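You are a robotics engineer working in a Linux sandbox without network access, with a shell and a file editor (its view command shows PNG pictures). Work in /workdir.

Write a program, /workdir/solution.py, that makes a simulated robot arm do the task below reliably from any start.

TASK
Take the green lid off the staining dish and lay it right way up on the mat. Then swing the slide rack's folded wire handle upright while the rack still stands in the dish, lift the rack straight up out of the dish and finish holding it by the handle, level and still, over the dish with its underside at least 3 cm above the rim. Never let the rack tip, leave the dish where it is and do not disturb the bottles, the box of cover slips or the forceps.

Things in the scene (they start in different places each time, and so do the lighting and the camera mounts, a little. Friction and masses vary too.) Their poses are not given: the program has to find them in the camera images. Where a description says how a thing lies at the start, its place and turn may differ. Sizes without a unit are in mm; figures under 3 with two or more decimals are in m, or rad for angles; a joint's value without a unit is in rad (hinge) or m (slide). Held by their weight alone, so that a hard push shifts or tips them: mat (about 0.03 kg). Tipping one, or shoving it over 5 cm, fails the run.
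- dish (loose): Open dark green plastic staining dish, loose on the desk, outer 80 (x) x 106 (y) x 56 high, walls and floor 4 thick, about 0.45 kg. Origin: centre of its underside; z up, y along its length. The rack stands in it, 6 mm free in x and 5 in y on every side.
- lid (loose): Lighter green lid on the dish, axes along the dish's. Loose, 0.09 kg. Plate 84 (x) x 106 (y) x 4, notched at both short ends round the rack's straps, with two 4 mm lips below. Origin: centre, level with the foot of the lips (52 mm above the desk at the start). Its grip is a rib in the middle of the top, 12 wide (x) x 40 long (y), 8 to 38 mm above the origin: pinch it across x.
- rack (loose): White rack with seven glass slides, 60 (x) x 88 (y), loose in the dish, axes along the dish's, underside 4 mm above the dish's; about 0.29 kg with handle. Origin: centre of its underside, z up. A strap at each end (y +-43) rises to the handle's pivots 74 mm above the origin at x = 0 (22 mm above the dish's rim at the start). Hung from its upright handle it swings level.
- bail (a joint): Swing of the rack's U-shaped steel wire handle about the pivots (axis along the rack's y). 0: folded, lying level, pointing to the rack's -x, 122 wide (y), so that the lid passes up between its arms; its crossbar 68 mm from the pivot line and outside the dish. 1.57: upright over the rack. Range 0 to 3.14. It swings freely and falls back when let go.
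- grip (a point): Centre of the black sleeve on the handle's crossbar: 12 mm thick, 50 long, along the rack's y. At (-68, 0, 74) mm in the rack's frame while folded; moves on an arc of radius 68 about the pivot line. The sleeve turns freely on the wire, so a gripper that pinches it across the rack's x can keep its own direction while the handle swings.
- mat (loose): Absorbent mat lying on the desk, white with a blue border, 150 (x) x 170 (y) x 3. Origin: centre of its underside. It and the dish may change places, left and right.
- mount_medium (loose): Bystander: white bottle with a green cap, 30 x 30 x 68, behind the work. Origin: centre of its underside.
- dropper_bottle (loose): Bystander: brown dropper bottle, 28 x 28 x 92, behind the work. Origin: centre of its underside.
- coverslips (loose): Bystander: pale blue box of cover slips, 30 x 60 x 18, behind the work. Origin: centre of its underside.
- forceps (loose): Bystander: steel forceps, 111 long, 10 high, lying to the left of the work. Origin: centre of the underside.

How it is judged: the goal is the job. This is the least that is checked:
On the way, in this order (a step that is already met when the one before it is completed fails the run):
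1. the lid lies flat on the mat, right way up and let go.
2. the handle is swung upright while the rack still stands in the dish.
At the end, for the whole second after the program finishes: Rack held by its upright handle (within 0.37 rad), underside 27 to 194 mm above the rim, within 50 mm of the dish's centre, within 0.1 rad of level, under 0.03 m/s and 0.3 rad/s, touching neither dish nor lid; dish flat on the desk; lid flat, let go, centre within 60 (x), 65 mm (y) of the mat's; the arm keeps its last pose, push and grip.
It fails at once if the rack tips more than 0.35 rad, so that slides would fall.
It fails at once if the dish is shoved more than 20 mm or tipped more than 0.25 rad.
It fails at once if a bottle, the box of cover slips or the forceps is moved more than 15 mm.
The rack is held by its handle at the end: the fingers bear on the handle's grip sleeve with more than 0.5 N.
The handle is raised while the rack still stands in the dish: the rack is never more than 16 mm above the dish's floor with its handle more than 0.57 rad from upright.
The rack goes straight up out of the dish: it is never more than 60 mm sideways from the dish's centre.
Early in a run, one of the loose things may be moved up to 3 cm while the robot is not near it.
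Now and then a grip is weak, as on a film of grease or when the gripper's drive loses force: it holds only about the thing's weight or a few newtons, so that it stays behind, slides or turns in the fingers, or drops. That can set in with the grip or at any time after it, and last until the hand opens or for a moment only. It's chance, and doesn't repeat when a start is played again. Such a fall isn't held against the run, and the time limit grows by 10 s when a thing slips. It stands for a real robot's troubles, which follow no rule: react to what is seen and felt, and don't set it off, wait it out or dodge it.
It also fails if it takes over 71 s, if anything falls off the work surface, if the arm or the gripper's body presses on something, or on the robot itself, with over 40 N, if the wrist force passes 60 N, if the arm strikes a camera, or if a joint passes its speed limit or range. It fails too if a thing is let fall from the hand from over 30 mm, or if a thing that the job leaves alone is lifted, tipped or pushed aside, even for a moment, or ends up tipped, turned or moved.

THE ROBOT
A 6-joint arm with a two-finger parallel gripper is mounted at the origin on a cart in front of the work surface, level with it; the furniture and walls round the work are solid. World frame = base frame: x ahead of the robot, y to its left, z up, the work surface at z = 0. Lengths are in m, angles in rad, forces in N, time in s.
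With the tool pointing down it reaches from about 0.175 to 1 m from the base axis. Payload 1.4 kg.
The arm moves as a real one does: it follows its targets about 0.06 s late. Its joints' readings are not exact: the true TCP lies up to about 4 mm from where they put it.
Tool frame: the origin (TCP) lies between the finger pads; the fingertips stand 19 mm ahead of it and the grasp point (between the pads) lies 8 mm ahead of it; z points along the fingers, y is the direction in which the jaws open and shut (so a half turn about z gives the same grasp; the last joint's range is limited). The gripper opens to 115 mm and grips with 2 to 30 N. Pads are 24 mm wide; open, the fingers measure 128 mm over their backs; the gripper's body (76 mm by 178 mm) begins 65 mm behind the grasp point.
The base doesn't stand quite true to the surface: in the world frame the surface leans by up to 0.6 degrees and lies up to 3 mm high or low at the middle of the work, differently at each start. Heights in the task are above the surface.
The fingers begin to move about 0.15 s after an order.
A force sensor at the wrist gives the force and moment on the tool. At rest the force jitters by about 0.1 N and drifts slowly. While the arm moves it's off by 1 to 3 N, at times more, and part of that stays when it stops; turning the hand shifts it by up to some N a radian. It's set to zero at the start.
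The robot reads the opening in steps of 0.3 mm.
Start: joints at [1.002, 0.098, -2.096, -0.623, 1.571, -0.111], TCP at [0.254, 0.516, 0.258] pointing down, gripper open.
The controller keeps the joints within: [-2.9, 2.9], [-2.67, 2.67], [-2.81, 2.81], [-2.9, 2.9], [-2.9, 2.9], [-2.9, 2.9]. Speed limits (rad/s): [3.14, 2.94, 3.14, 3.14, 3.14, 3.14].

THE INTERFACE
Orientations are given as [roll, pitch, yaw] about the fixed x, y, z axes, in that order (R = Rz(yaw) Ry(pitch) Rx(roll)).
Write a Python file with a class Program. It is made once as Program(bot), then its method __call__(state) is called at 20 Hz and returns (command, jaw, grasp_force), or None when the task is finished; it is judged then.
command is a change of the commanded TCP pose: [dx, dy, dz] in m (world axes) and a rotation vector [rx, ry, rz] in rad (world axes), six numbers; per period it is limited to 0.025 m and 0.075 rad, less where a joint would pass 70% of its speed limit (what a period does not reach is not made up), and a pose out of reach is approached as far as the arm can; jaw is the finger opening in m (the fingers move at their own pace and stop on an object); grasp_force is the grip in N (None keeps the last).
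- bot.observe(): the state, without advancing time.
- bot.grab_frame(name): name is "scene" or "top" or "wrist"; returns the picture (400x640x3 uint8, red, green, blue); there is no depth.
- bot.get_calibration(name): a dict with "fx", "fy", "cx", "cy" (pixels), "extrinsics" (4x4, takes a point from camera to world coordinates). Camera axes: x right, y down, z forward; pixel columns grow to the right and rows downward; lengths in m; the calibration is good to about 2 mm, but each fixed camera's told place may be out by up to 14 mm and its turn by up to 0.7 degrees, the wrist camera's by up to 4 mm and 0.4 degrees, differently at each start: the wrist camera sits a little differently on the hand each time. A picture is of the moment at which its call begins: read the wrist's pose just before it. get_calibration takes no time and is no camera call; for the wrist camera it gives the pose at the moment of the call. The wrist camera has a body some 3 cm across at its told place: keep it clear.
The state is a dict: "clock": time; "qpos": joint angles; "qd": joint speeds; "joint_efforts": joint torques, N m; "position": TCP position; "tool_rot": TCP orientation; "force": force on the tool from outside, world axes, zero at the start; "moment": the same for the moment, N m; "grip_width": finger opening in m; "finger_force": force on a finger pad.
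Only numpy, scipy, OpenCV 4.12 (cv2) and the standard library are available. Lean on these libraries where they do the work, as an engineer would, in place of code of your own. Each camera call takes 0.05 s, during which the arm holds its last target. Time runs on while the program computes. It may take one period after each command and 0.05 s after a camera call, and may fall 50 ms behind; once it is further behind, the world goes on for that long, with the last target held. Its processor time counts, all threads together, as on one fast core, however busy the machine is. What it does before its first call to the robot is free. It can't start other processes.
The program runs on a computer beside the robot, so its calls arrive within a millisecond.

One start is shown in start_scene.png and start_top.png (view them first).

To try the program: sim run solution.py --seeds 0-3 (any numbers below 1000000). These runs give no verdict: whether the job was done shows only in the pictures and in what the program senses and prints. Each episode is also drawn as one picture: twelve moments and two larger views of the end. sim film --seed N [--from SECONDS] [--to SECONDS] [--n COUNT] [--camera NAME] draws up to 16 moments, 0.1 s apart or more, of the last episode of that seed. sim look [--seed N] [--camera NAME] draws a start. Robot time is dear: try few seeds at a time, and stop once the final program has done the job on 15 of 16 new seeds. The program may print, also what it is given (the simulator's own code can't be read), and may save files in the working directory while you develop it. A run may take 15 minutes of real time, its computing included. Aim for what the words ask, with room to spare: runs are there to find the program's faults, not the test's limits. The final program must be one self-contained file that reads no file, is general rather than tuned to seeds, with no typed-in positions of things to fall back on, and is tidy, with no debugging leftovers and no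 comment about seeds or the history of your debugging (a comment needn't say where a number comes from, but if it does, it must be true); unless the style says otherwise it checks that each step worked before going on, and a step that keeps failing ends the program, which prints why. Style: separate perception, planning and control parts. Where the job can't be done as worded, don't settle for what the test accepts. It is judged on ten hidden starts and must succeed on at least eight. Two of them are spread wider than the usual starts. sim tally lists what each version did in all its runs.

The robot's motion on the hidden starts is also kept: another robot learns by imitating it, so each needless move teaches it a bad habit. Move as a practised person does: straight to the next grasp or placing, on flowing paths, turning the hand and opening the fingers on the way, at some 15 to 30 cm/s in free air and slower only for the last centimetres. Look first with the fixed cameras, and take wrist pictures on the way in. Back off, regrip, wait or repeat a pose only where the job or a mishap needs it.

View /workdir/start_scene.png

View /workdir/start_top.png

```bash
cd /workdir; ls -la; sim --help; sim run --help; sim look --help; sim film --help; nproc; python3 -c "import cv2,scipy;print(cv2.__version__,scipy.__version__)"
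```

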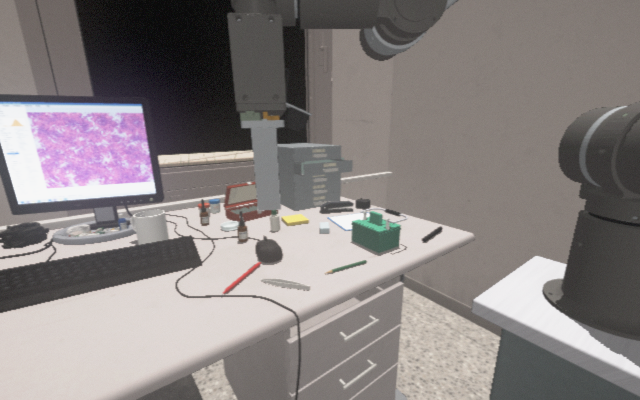

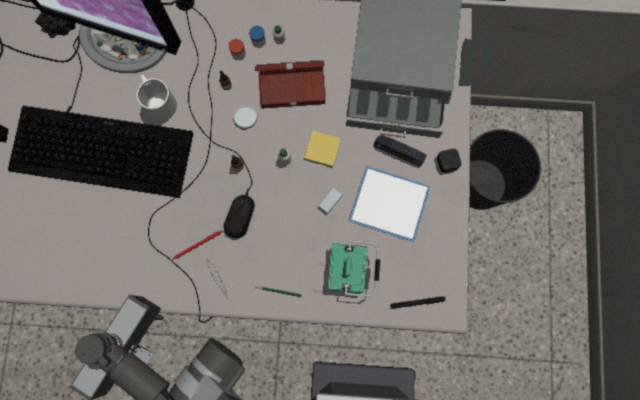

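```text
total 784
drwxr-xr-x  3 agent agent   4096 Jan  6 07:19 .
drwxr-xr-x 23 root  root    4096 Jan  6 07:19 ..
drwxr-xr-x  2 agent agent   4096 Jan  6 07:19 pics
-rw-r--r--  1 agent agent 382051 Jan  1  1970 start_scene.png
-rw-r--r--  1 agent agent 404018 Jan  1  1970 start_top.png
usage: sim [-h] {run,look,film,tally} ...

positional arguments:
  {run,look,film,tally}

options:
  -h, --help            show this help message and exit
usage: sim run [-h] [--seeds SEEDS] [--film] program

positional arguments:
  program

options:
  -h, --help     show this help message and exit
  --seeds SEEDS
  --film
usage: sim look [-h] [--seed SEED] [--camera CAMERA]

options:
  -h, --help       show this help message and exit
  --seed SEED
  --camera CAMERA
usage: sim film [-h] [--seed SEED] [--from START] [--to STOP] [--n N]
                [--camera CAMERA]

options:
  -h, --help       show this help message and exit
  --seed SEED
  --from START
  --to STOP
  --n N
  --camera CAMERA
4
4.12.0 1.16.1
```

```bash
cd /workdir; for s in 0 1 2; do sim look --seed $s; done; sim look --seed 0 --camera wrist; ls -la pics . ; sim tally
```

```text
picture: /workdir/pics/look_1.png
picture: /workdir/pics/look_2.png
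picture: /workdir/pics/look_3.png
picture: /workdir/pics/look_4.png
.:
total 784
drwxr-xr-x  3 agent agent   4096 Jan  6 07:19 .
drwxr-xr-x 23 root  root    4096 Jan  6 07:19 ..
drwxr-xr-x  2 agent agent   4096 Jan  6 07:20 pics
-rw-r--r--  1 agent agent 382051 Jan  1  1970 start_scene.png
-rw-r--r--  1 agent agent 404018 Jan  1  1970 start_top.png

pics:
total 1576
drwxr-xr-x 2 agent agent   4096 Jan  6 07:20 .
drwxr-xr-x 3 agent agent   4096 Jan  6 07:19 ..
-rw-r--r-- 1 agent agent 375347 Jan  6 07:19 look_1.png
-rw-r--r-- 1 agent agent 381430 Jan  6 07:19 look_2.png
-rw-r--r-- 1 agent agent 389626 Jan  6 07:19 look_3.png
-rw-r--r-- 1 agent agent 447886 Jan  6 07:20 look_4.png
no runs yet
```

View /workdir/pics/look_1.png

View /workdir/pics/look_4.png

```bash
cd /workdir; for s in 0 1 2 3 4 5 6 7 8 9 10 11; do sim look --seed $s --camera top; done; python3 -c "
import cv2,numpy as np
im=[cv2.imread(f'pics/look_{i}.png') for i in range(5,17)]
print(im[0].shape)
cv2.imwrite('m.png',np.vstack([np.hstack(im[i:i+3]) for i in range(0,12,3)]))"
```

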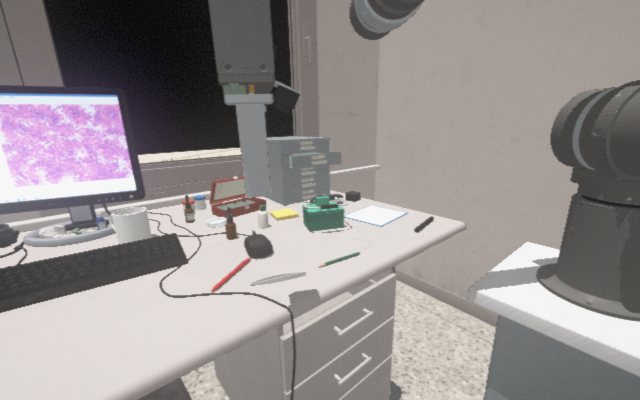

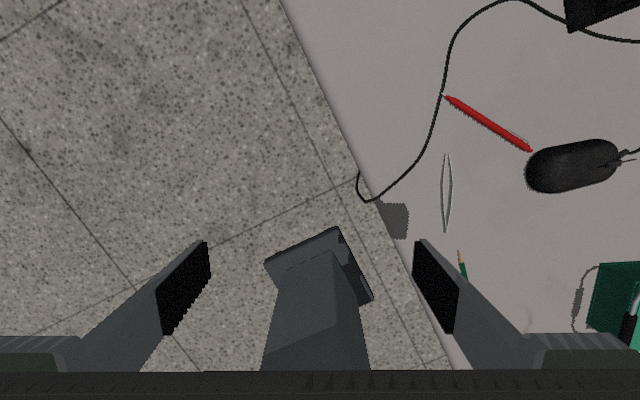

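```text
picture: /workdir/pics/look_5.png
picture: /workdir/pics/look_6.png
picture: /workdir/pics/look_7.png
picture: /workdir/pics/look_8.png
picture: /workdir/pics/look_9.png
picture: /workdir/pics/look_10.png
picture: /workdir/pics/look_11.png
picture: /workdir/pics/look_12.png
picture: /workdir/pics/look_13.png
picture: /workdir/pics/look_14.png
picture: /workdir/pics/look_15.png
picture: /workdir/pics/look_16.png
(400, 640, 3)
```

View /workdir/m.png

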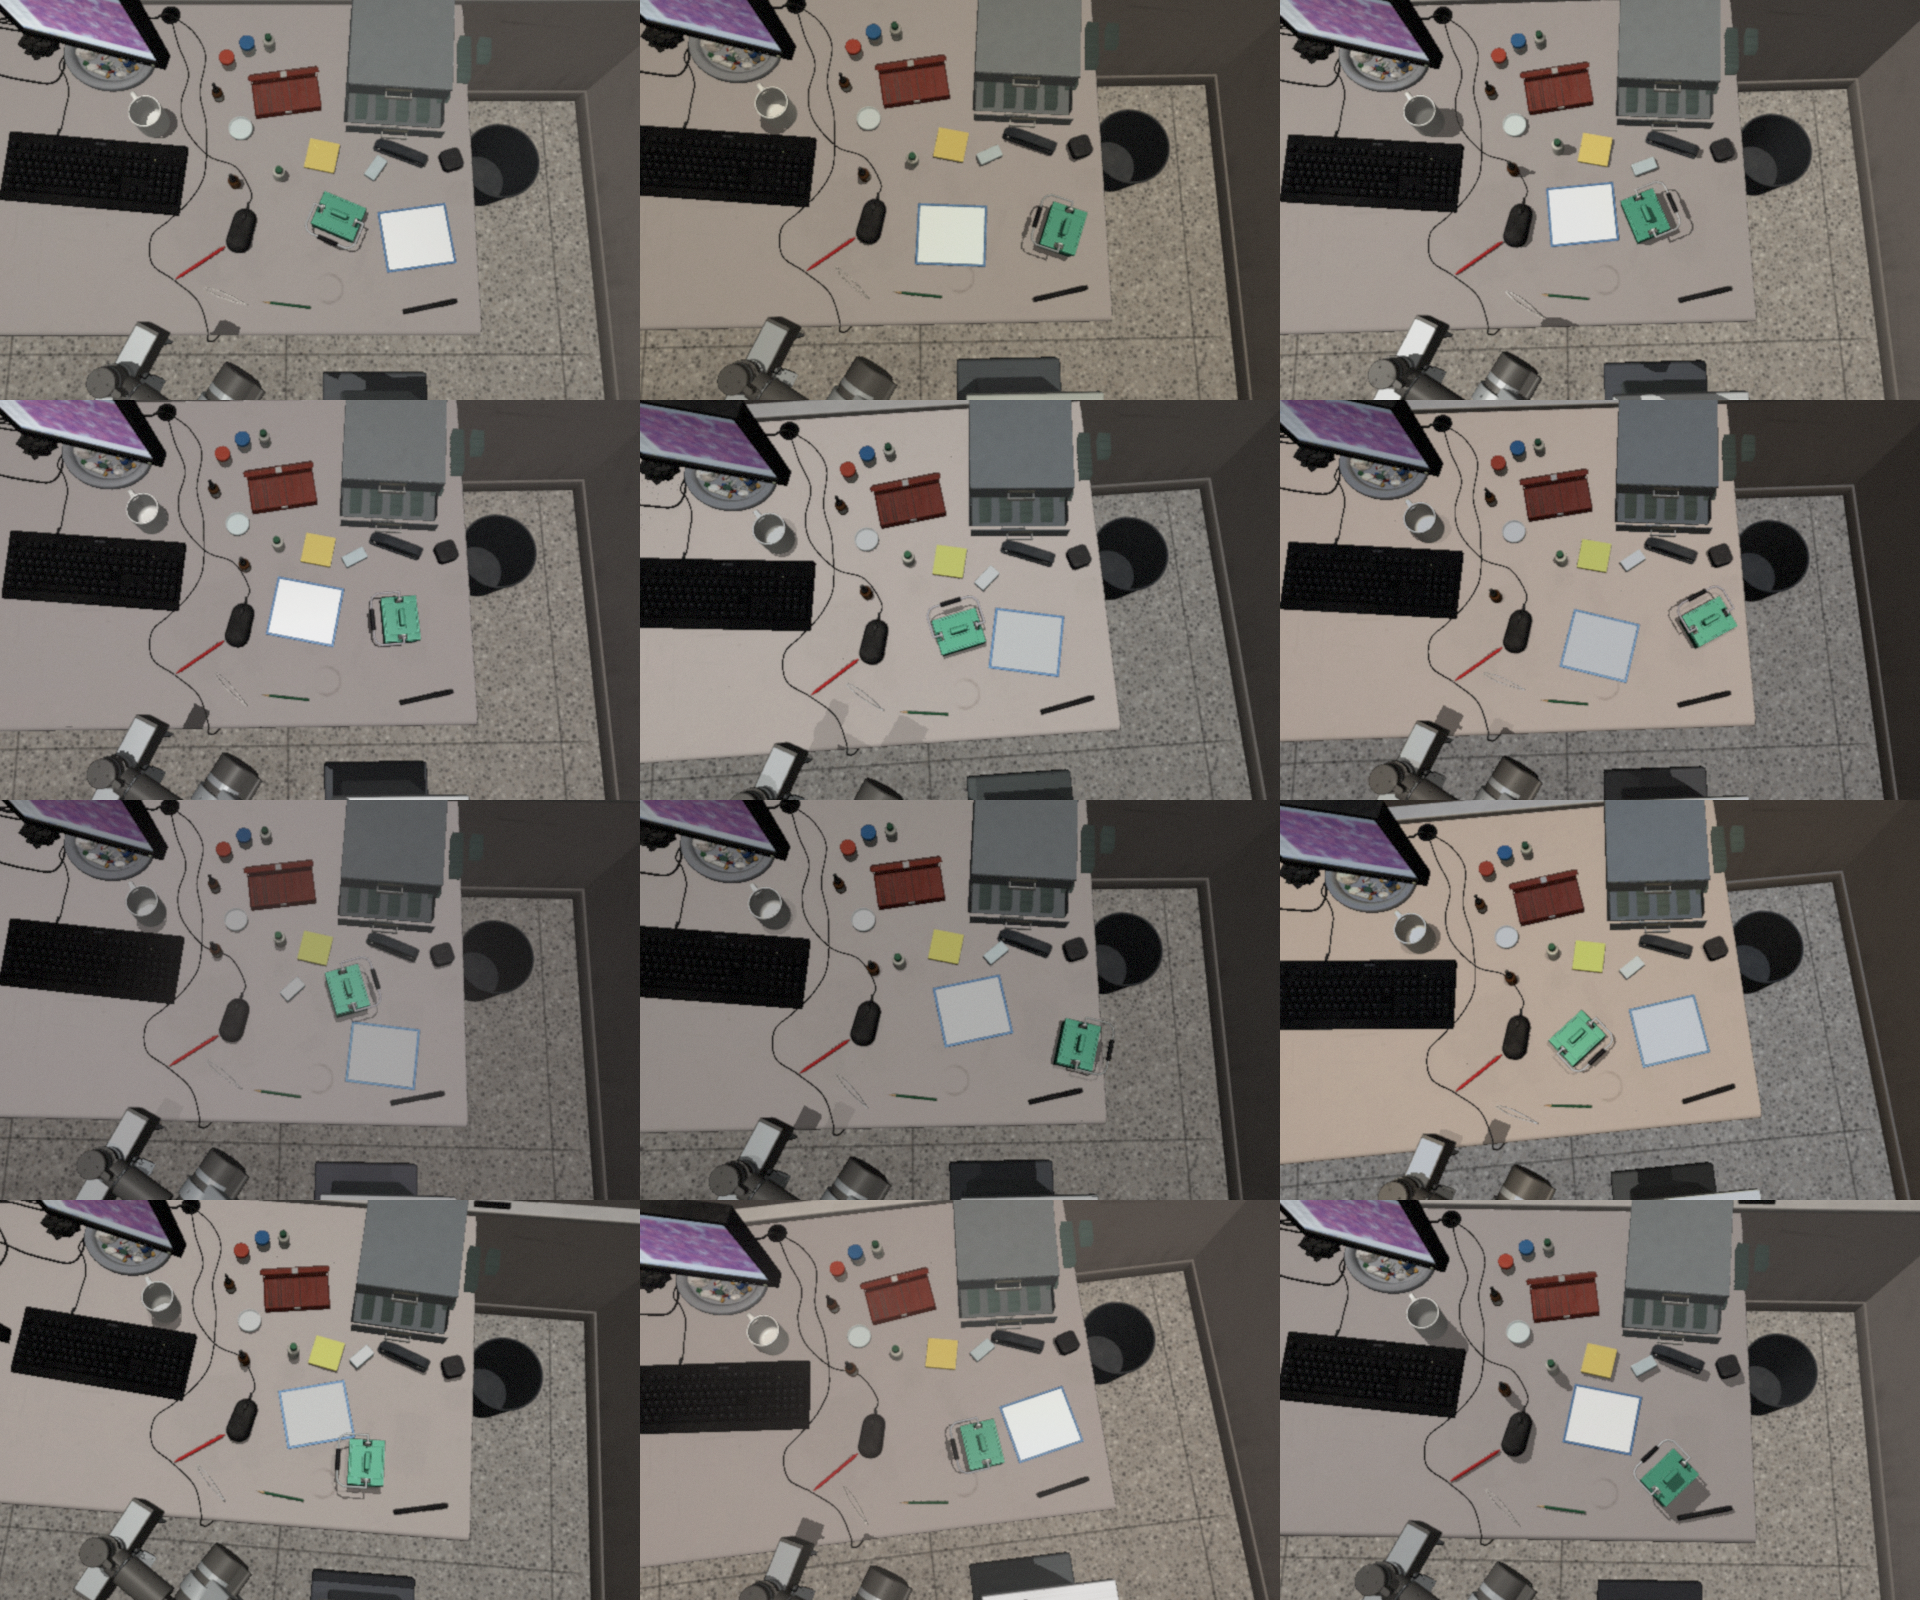

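```bash
cd /workdir; mkdir -p dev; cat > dev/probe0.py <<'E'
import numpy as np, pickle, time
class Program:
    def __init__(s,bot):
        s.bot=bot
        np.set_printoptions(precision=4,suppress=True)
        st=bot.observe(); print(st)
        d={'state':st}
        for n in ('top','scene','wrist'):
            c=bot.get_calibration(n); print(n,c); d[n]=(c,bot.grab_frame(n))
        pickle.dump(d,open('/workdir/dev/p0.pkl','wb'))
    def __call__(s,st):
        print(st['clock']); return None
E
sim run dev/probe0.py --seeds 0; ls dev pics
```

```text
seed 0: ran (1.45 s)
  peaks (forces smoothed over 0.04 s; joint_speed as a share of its limit): {'wrist_N': 0.03, 'joint_speed': 0.0}
  printed:
    {'clock': 0.0, 'qpos': array([ 1.0016,  0.0979, -2.0957, -0.6224,  1.5708, -0.1115]), 'qd': array([ 0.0019, -0.0011, -0.004 , -0.0014, -0.0036,  0.    ]), 'joint_efforts': array([ -0.0187, -21.2031,  15.1828,  -2.2878,  -0.0069,   0.0064]), 'position': array([0.2541, 0.5157, 0.2575]), 'tool_rot': array([-3.1415,  0.0004,  1.113 ]), 'force': array([0., 0., 0.]), 'moment': array([-0.    , -0.0006,  0.0004]), 'finger_force': 0.0, 'grip_width': 0.11520399999999999}
    top {'fx': 562.5817519620942, 'fy': 562.5817519620942, 'cx': 318.1108832155789, 'cy': 200.8498918856755, 'extrinsics': array([[-0.0102, -0.9793,  0.2021,  0.3594],
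           [-0.9999,  0.011 ,  0.003 ,  0.1883],
           [-0.0052, -0.202 , -0.9794,  1.3681],
           [ 0.    ,  0.    ,  0.    ,  1.    ]])}
    scene {'fx': 279.82704635764753, 'fy': 279.82704635764753, 'cx': 315.8898816790529, 'cy': 202.58674288260696, 'extrinsics': array([[-0.6271, -0.2002,  0.7528, -0.0397],
           [-0.7782,  0.2016, -0.5947,  0.6496],
           [-0.0327, -0.9588, -0.2822,  0.3086],
           [ 0.    ,  0.    ,  0.    ,  1.    ]])}
    wrist {'fx': 287.3899794166354, 'fy': 287.3899794166354, 'cx': 321.76704747085495, 'cy': 201.2168449063136, 'extrinsics': array([[ 0.8973, -0.4246, -0.121 ,  0.2942],
           [-0.4415, -0.8632, -0.2449,  0.5793],
           [-0.0005,  0.2732, -0.962 ,  0.3876],
           [ 0.    ,  0.    ,  0.    ,  1.    ]])}
    0.15
1 run
dev:
p0.pkl
probe0.py

pics:
look_1.png
look_10.png
look_11.png
look_12.png
look_13.png
look_14.png
look_15.png
look_16.png
look_2.png
look_3.png
look_4.png
look_5.png
look_6.png
look_7.png
look_8.png
look_9.png
```

```bash
cd /workdir; python3 -c "
import cv2,numpy as np
out=[]
for i in range(5,17):
    im=cv2.imread(f'pics/look_{i}.png'); h=cv2.cvtColor(im,cv2.COLOR_BGR2HSV)
    m=cv2.inRange(h,(60,90,60),(90,255,255))
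    n,l,st,c=cv2.connectedComponentsWithStats(m); k=1+np.argmax(st[1:,4]); x,y=c[k].astype(int)
    print(sorted(st[1:,4])[-3:],np.median(h[l==k],0))
    out.append(cv2.resize(im[y-45:y+45,x-45:x+45],None,fx=5,fy=5,interpolation=cv2.INTER_CUBIC))
cv2.imwrite('m.png',np.vstack([np.hstack(out[i:i+4]) for i in range(0,12,4)]))"
```

View /workdir/m.png

```text
[np.int32(20), np.int32(28), np.int32(1498)] [ 77. 112. 151.]
[np.int32(18), np.int32(31), np.int32(1479)] [ 75. 113. 142.]
[np.int32(17), np.int32(18), np.int32(1473)] [ 77. 120. 146.]
[np.int32(17), np.int32(29), np.int32(1476)] [ 78. 102. 161.]
[np.int32(23), np.int32(33), np.int32(1518)] [ 78. 112. 171.]
[np.int32(12), np.int32(18), np.int32(1349)] [ 76. 107. 166.]
[np.int32(1), np.int32(2), np.int32(1145)] [ 78.  96. 158.]
[np.int32(20), np.int32(20), np.int32(1508)] [ 78. 113. 140.]
[np.int32(13), np.int32(17), np.int32(1439)] [ 74. 102. 175.]
[np.int32(23), np.int32(42), np.int32(1431)] [ 77. 102. 178.]
[np.int32(1), np.int32(4), np.int32(1211)] [ 76.  94. 161.]
[np.int32(20), np.int32(54), np.int32(1563)] [ 78. 122. 136.]
```

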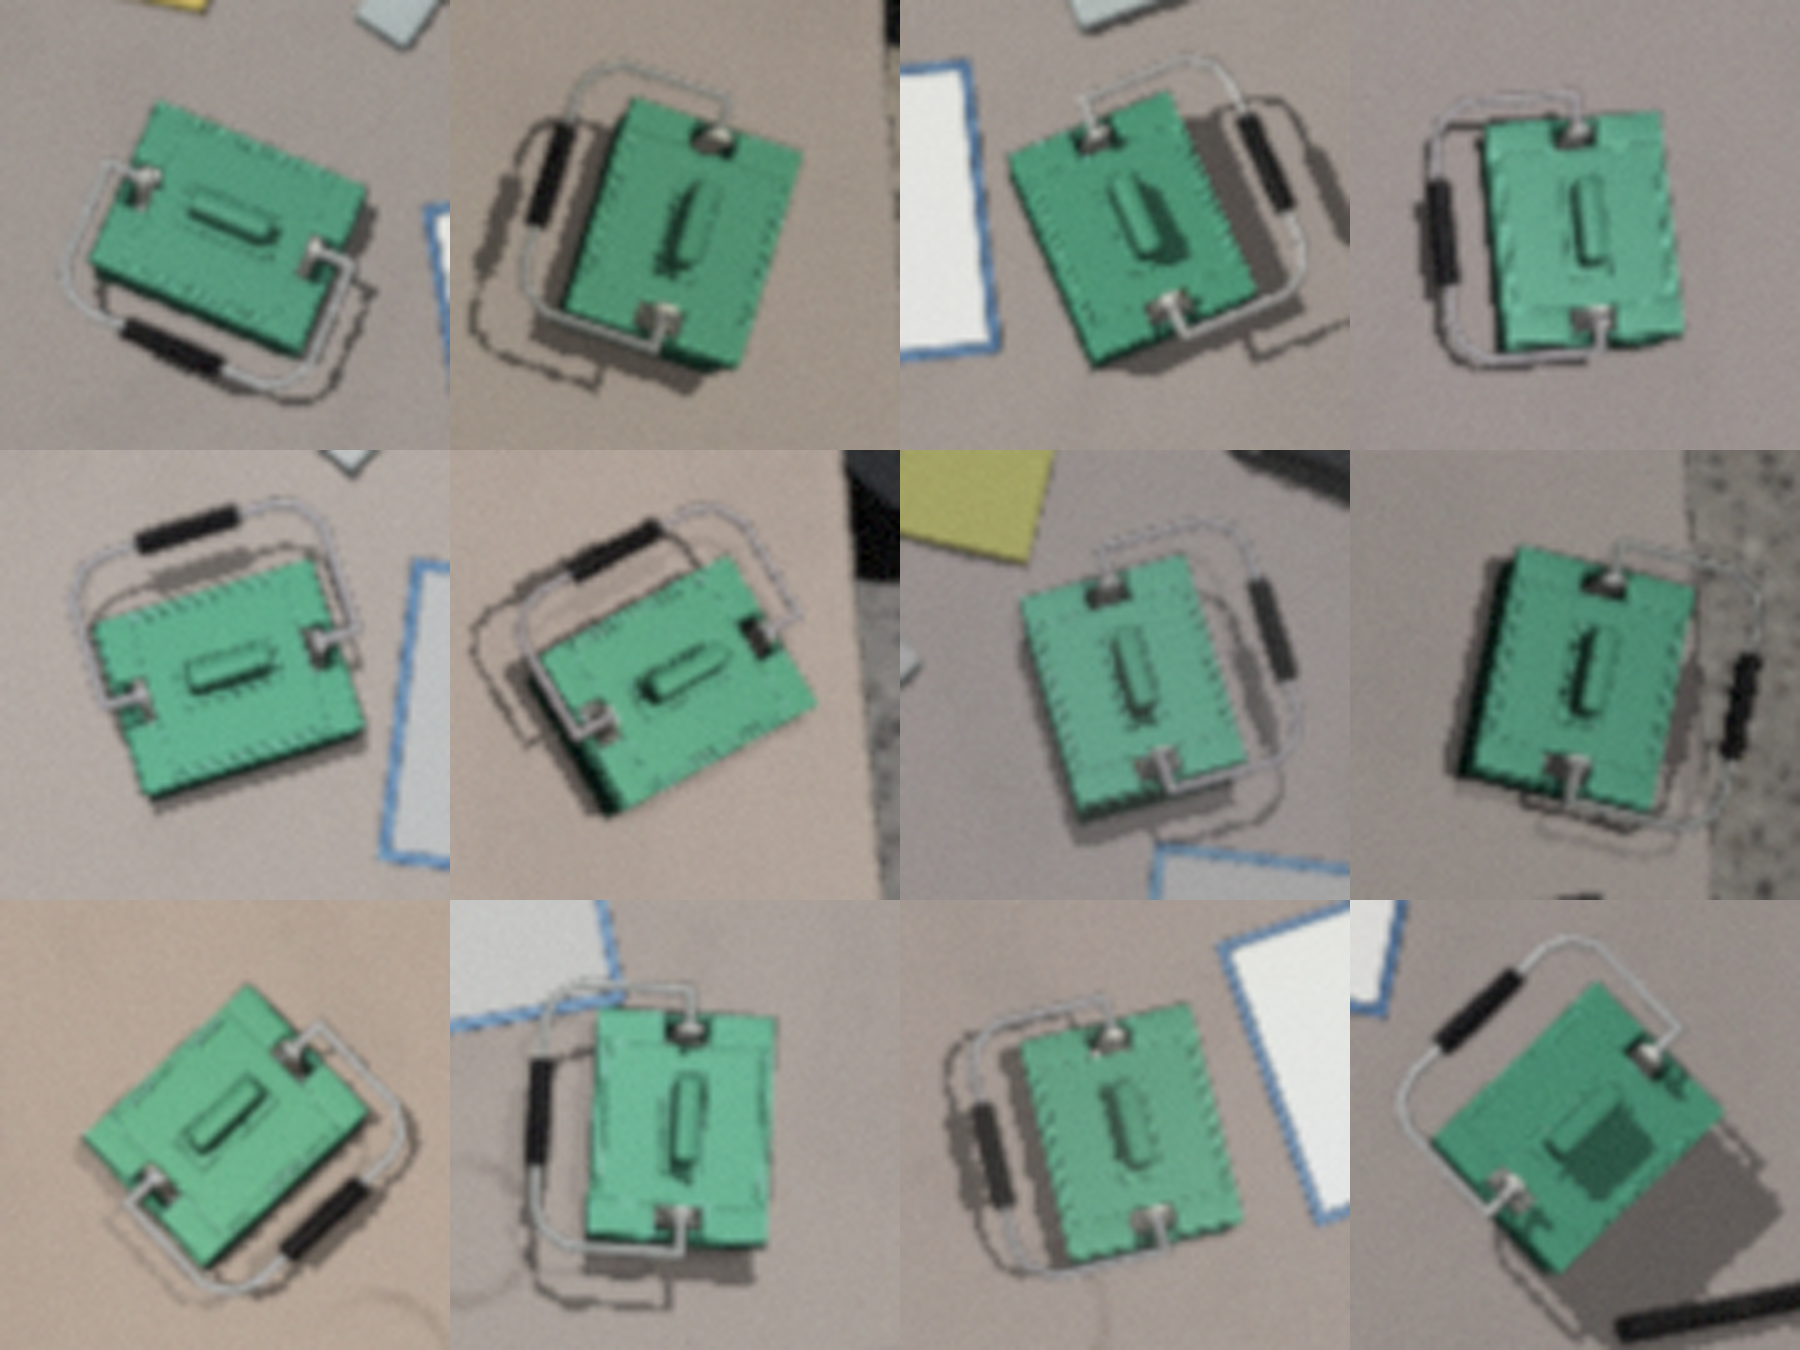

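```bash
cd /workdir; cat > dev/probe1.py <<'E'
import numpy as np, pickle, cv2, os, glob
from scipy.spatial.transform import Rotation as Rot
def back(c,uv,z):
    E=c['extrinsics']; d=np.c_[(uv[:,0]-c['cx'])/c['fx'],(uv[:,1]-c['cy'])/c['fy'],np.ones(len(uv))]@E[:3,:3].T
    return E[:3,3]+d*((z-E[2,3])/d[:,2])[:,None]
def rect(c,im,lo,hi,z):
    m=cv2.inRange(cv2.cvtColor(im,cv2.COLOR_RGB2HSV),lo,hi)
    cs,_=cv2.findContours(m,cv2.RETR_EXTERNAL,cv2.CHAIN_APPROX_NONE)
    k=max(cs,key=lambda a:cv2.contourArea(cv2.convexHull(a)))
    (x,y),(w,h),a=cv2.minAreaRect((back(c,k[:,0].astype(float),z)[:,:2]*1000).astype(np.float32))
    return np.array([x,y])/1000,np.radians(a if w>h else a+90),w,h
class Program:
    def __init__(s,bot):
        s.bot=bot; s.log=[]; s.tr=[]; s.g=s.run(); s.jaw=.115
        np.set_printoptions(precision=4,suppress=True)
    def snap(s,n,tag):
        st=s.bot.observe(); c=s.bot.get_calibration(n); im=s.bot.grab_frame(n); s.log.append((n,tag,st,c,im)); return c,im
    def move(s,p,yaw,T):
        p0,y0=s.p.copy(),s.yaw; n=int(T*20)
        for i in range(1,n+1):
            u=i/n; u=u**3*(10-15*u+6*u*u); q=p0+(np.array(p)-p0)*u; y=y0+(yaw-y0)*u
            c=np.r_[q-s.p,0,0,y-s.yaw]; s.p,s.yaw=q,y; yield c
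        for i in range(5): yield np.zeros(6)
        print('err',(s.st['position']-s.p)*1000,s.st['tool_rot'],s.st['force'],s.st['qpos'])
    def run(s):
        s.p=s.st['position'].copy(); s.yaw=s.st['tool_rot'][2]
        c,im=s.snap('top','t'); s.snap('wrist','start'); s.snap('scene','s')
        p,a,w,h=rect(c,im,(60,70,80),(90,255,255),.06); print(p,a,w,h)
        m=rect(c,im,(98,70,60),(120,255,255),.003); print(m)
        a=(a+np.pi/2)%np.pi-np.pi/2
        yield from s.move([*p,.24],a,2); s.snap('wrist','24')
        s.jaw=.06
        yield from s.move([*p,.18],a,.8); s.snap('wrist','18')
        yield from s.move([*p,.135],a,.8); s.snap('wrist','135')
        s.jaw=.04
        yield from s.move([*p,.125],a,.6); s.snap('wrist','125')
        yield from s.move([*m[0],.16],a,1.2); s.snap('wrist','mat'); s.snap('top','t2')
        k=len(glob.glob('/workdir/dev/p1_*'))
        pickle.dump((s.log,s.tr),open(f'/workdir/dev/p1_{k}.pkl','wb'))
    def __call__(s,st):
        s.st=st; s.tr.append(st)
        c=next(s.g,None)
        return None if c is None else (c,s.jaw,10)
E
sim run dev/probe1.py --seeds 1-3;  python3 -c "
import cv2,numpy as np,pickle
cols=[]
for k in range(3):
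    L,_=pickle.load(open(f'dev/p1_{k}.pkl','rb'))
    cols.append(np.vstack([l[4] for l in L if l[0]=='wrist' and l[1]!='135']))
cv2.imwrite('m.png',np.hstack(cols)[...,::-1])"
```

View /workdir/m.png

```text
seed 1: ran (8.4 s)
  peaks (forces smoothed over 0.04 s; joint_speed as a share of its limit): {'wrist_N': 0.9, 'joint_speed': 0.36}
  printed:
    [ 0.5163 -0.0561] 2.7981640494283524 83.06867980957031 105.1642837524414
    (array([0.513 , 0.2053]), np.float64(1.5144515612959812), 166.46707153320312, 146.6475372314453)
    err [-14.3029  30.5634   1.6267] [-3.1415 -0.0006 -0.3433] [-0.9316  0.1553 -0.033 ] [-0.1784 -0.0393 -2.283  -0.6735  1.5708  0.1649]
    err [-13.8701  30.5375   1.7537] [-3.1414 -0.0009 -0.3432] [-0.7983  0.2876  0.0016] [-0.1783  0.0907 -2.3357 -0.8565  1.5708  0.1649]
    err [-13.7596  30.4922   1.7079] [-3.1415 -0.0008 -0.3432] [-0.7129  0.1126 -0.0484] [-0.1783  0.2072 -2.3599 -0.9971  1.5708  0.1649]
    err [-14.0322  30.4162   0.8653] [ 3.1415  0.0009 -0.3435] [-0.778   0.1347  0.1482] [-0.1786  0.2366 -2.3635 -1.0284  1.5708  0.1649]
    err [-13.7827  30.04     1.6704] [-3.1413 -0.0007 -0.344 ] [-0.6771  0.1461  0.0405] [ 0.3245  0.2335 -2.2282 -0.8915  1.5706  0.6686]
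seed 2: ran (8.4 s)
  peaks (forces smoothed over 0.04 s; joint_speed as a share of its limit): {'wrist_N': 0.67, 'joint_speed': 0.32}
  printed:
    [0.5781 0.0717] 0.36004190238405936 107.93658447265625 86.72342681884766
    (array([0.5963, 0.2248]), np.float64(1.6382694396426551), 149.3260955810547, 169.04827880859375)
    err [-1.4475  2.629   1.074 ] [ 3.1415 -0.0003  0.3602] [-0.2738 -0.1889  0.0317] [ 0.018   0.1379 -2.0964 -0.6638  1.5708 -0.3422]
    err [-1.1495  2.6585  1.1297] [ 3.1415 -0.0003  0.3602] [-0.0321 -0.266   0.1231] [ 0.0181  0.2477 -2.1419 -0.8192  1.5708 -0.3422]
    err [-0.9912  2.6403  1.0803] [ 3.1414 -0.0004  0.3602] [ 0.0057 -0.1029  0.2282] [ 0.018   0.3434 -2.1623 -0.9354  1.5708 -0.3422]
    err [-1.2647  2.4744  0.1953] [-3.1412  0.0011  0.36  ] [-0.3285 -0.2496  0.121 ] [ 0.0178  0.3674 -2.1654 -0.9608  1.5708 -0.3422]
    err [-1.1064  2.701   0.8639] [-3.1415  0.      0.3602] [ 0.0752 -0.2604 -0.0751] [ 0.2646  0.3867 -2.0075 -0.8234  1.5709 -0.0956]
seed 3: ran (8.4 s)
  peaks (forces smoothed over 0.04 s; joint_speed as a share of its limit): {'wrist_N': 0.83, 'joint_speed': 0.34}
  printed:
    [ 0.5601 -0.0196] 0.047991714966800686 109.4729995727539 85.26107025146484
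    (array([0.5922, 0.2081]), np.float64(1.3680026018978153), 168.37164306640625, 148.72750854492188)
    err [-13.6107  24.2602   1.7877] [ 3.1415 -0.0003  0.048 ] [-0.1909 -0.2363 -0.0914] [-0.1087  0.0613 -2.1805 -0.6713  1.5708 -0.1567]
    err [-13.2013  24.2976   1.8737] [ 3.1415 -0.0006  0.0481] [-0.0973 -0.3168 -0.1821] [-0.1085  0.1794 -2.2289 -0.8381  1.5708 -0.1567]
    err [-13.0639  24.2875   1.8291] [ 3.1415 -0.0006  0.0482] [-0.1059 -0.3435 -0.002 ] [-0.1085  0.2832 -2.2509 -0.9639  1.5708 -0.1567]
    err [-13.3466  24.3098   0.9458] [-3.1414  0.0011  0.0481] [-0.0452 -0.1718 -0.3106] [-0.1085  0.3094 -2.2541 -0.9916  1.5708 -0.1567]
    err [-13.2104  24.0237   1.6384] [-3.1415 -0.0001  0.0476] [-0.0382 -0.3521 -0.1766] [ 0.2787  0.362  -2.0429 -0.8342  1.5708  0.2311]
seed 1 drawn, picture: /workdir/pics/film_4_1.png
seed 2 drawn, picture: /workdir/pics/film_4_2.png
seed 3 drawn, picture: /workdir/pics/film_4_3.png
3 run
```

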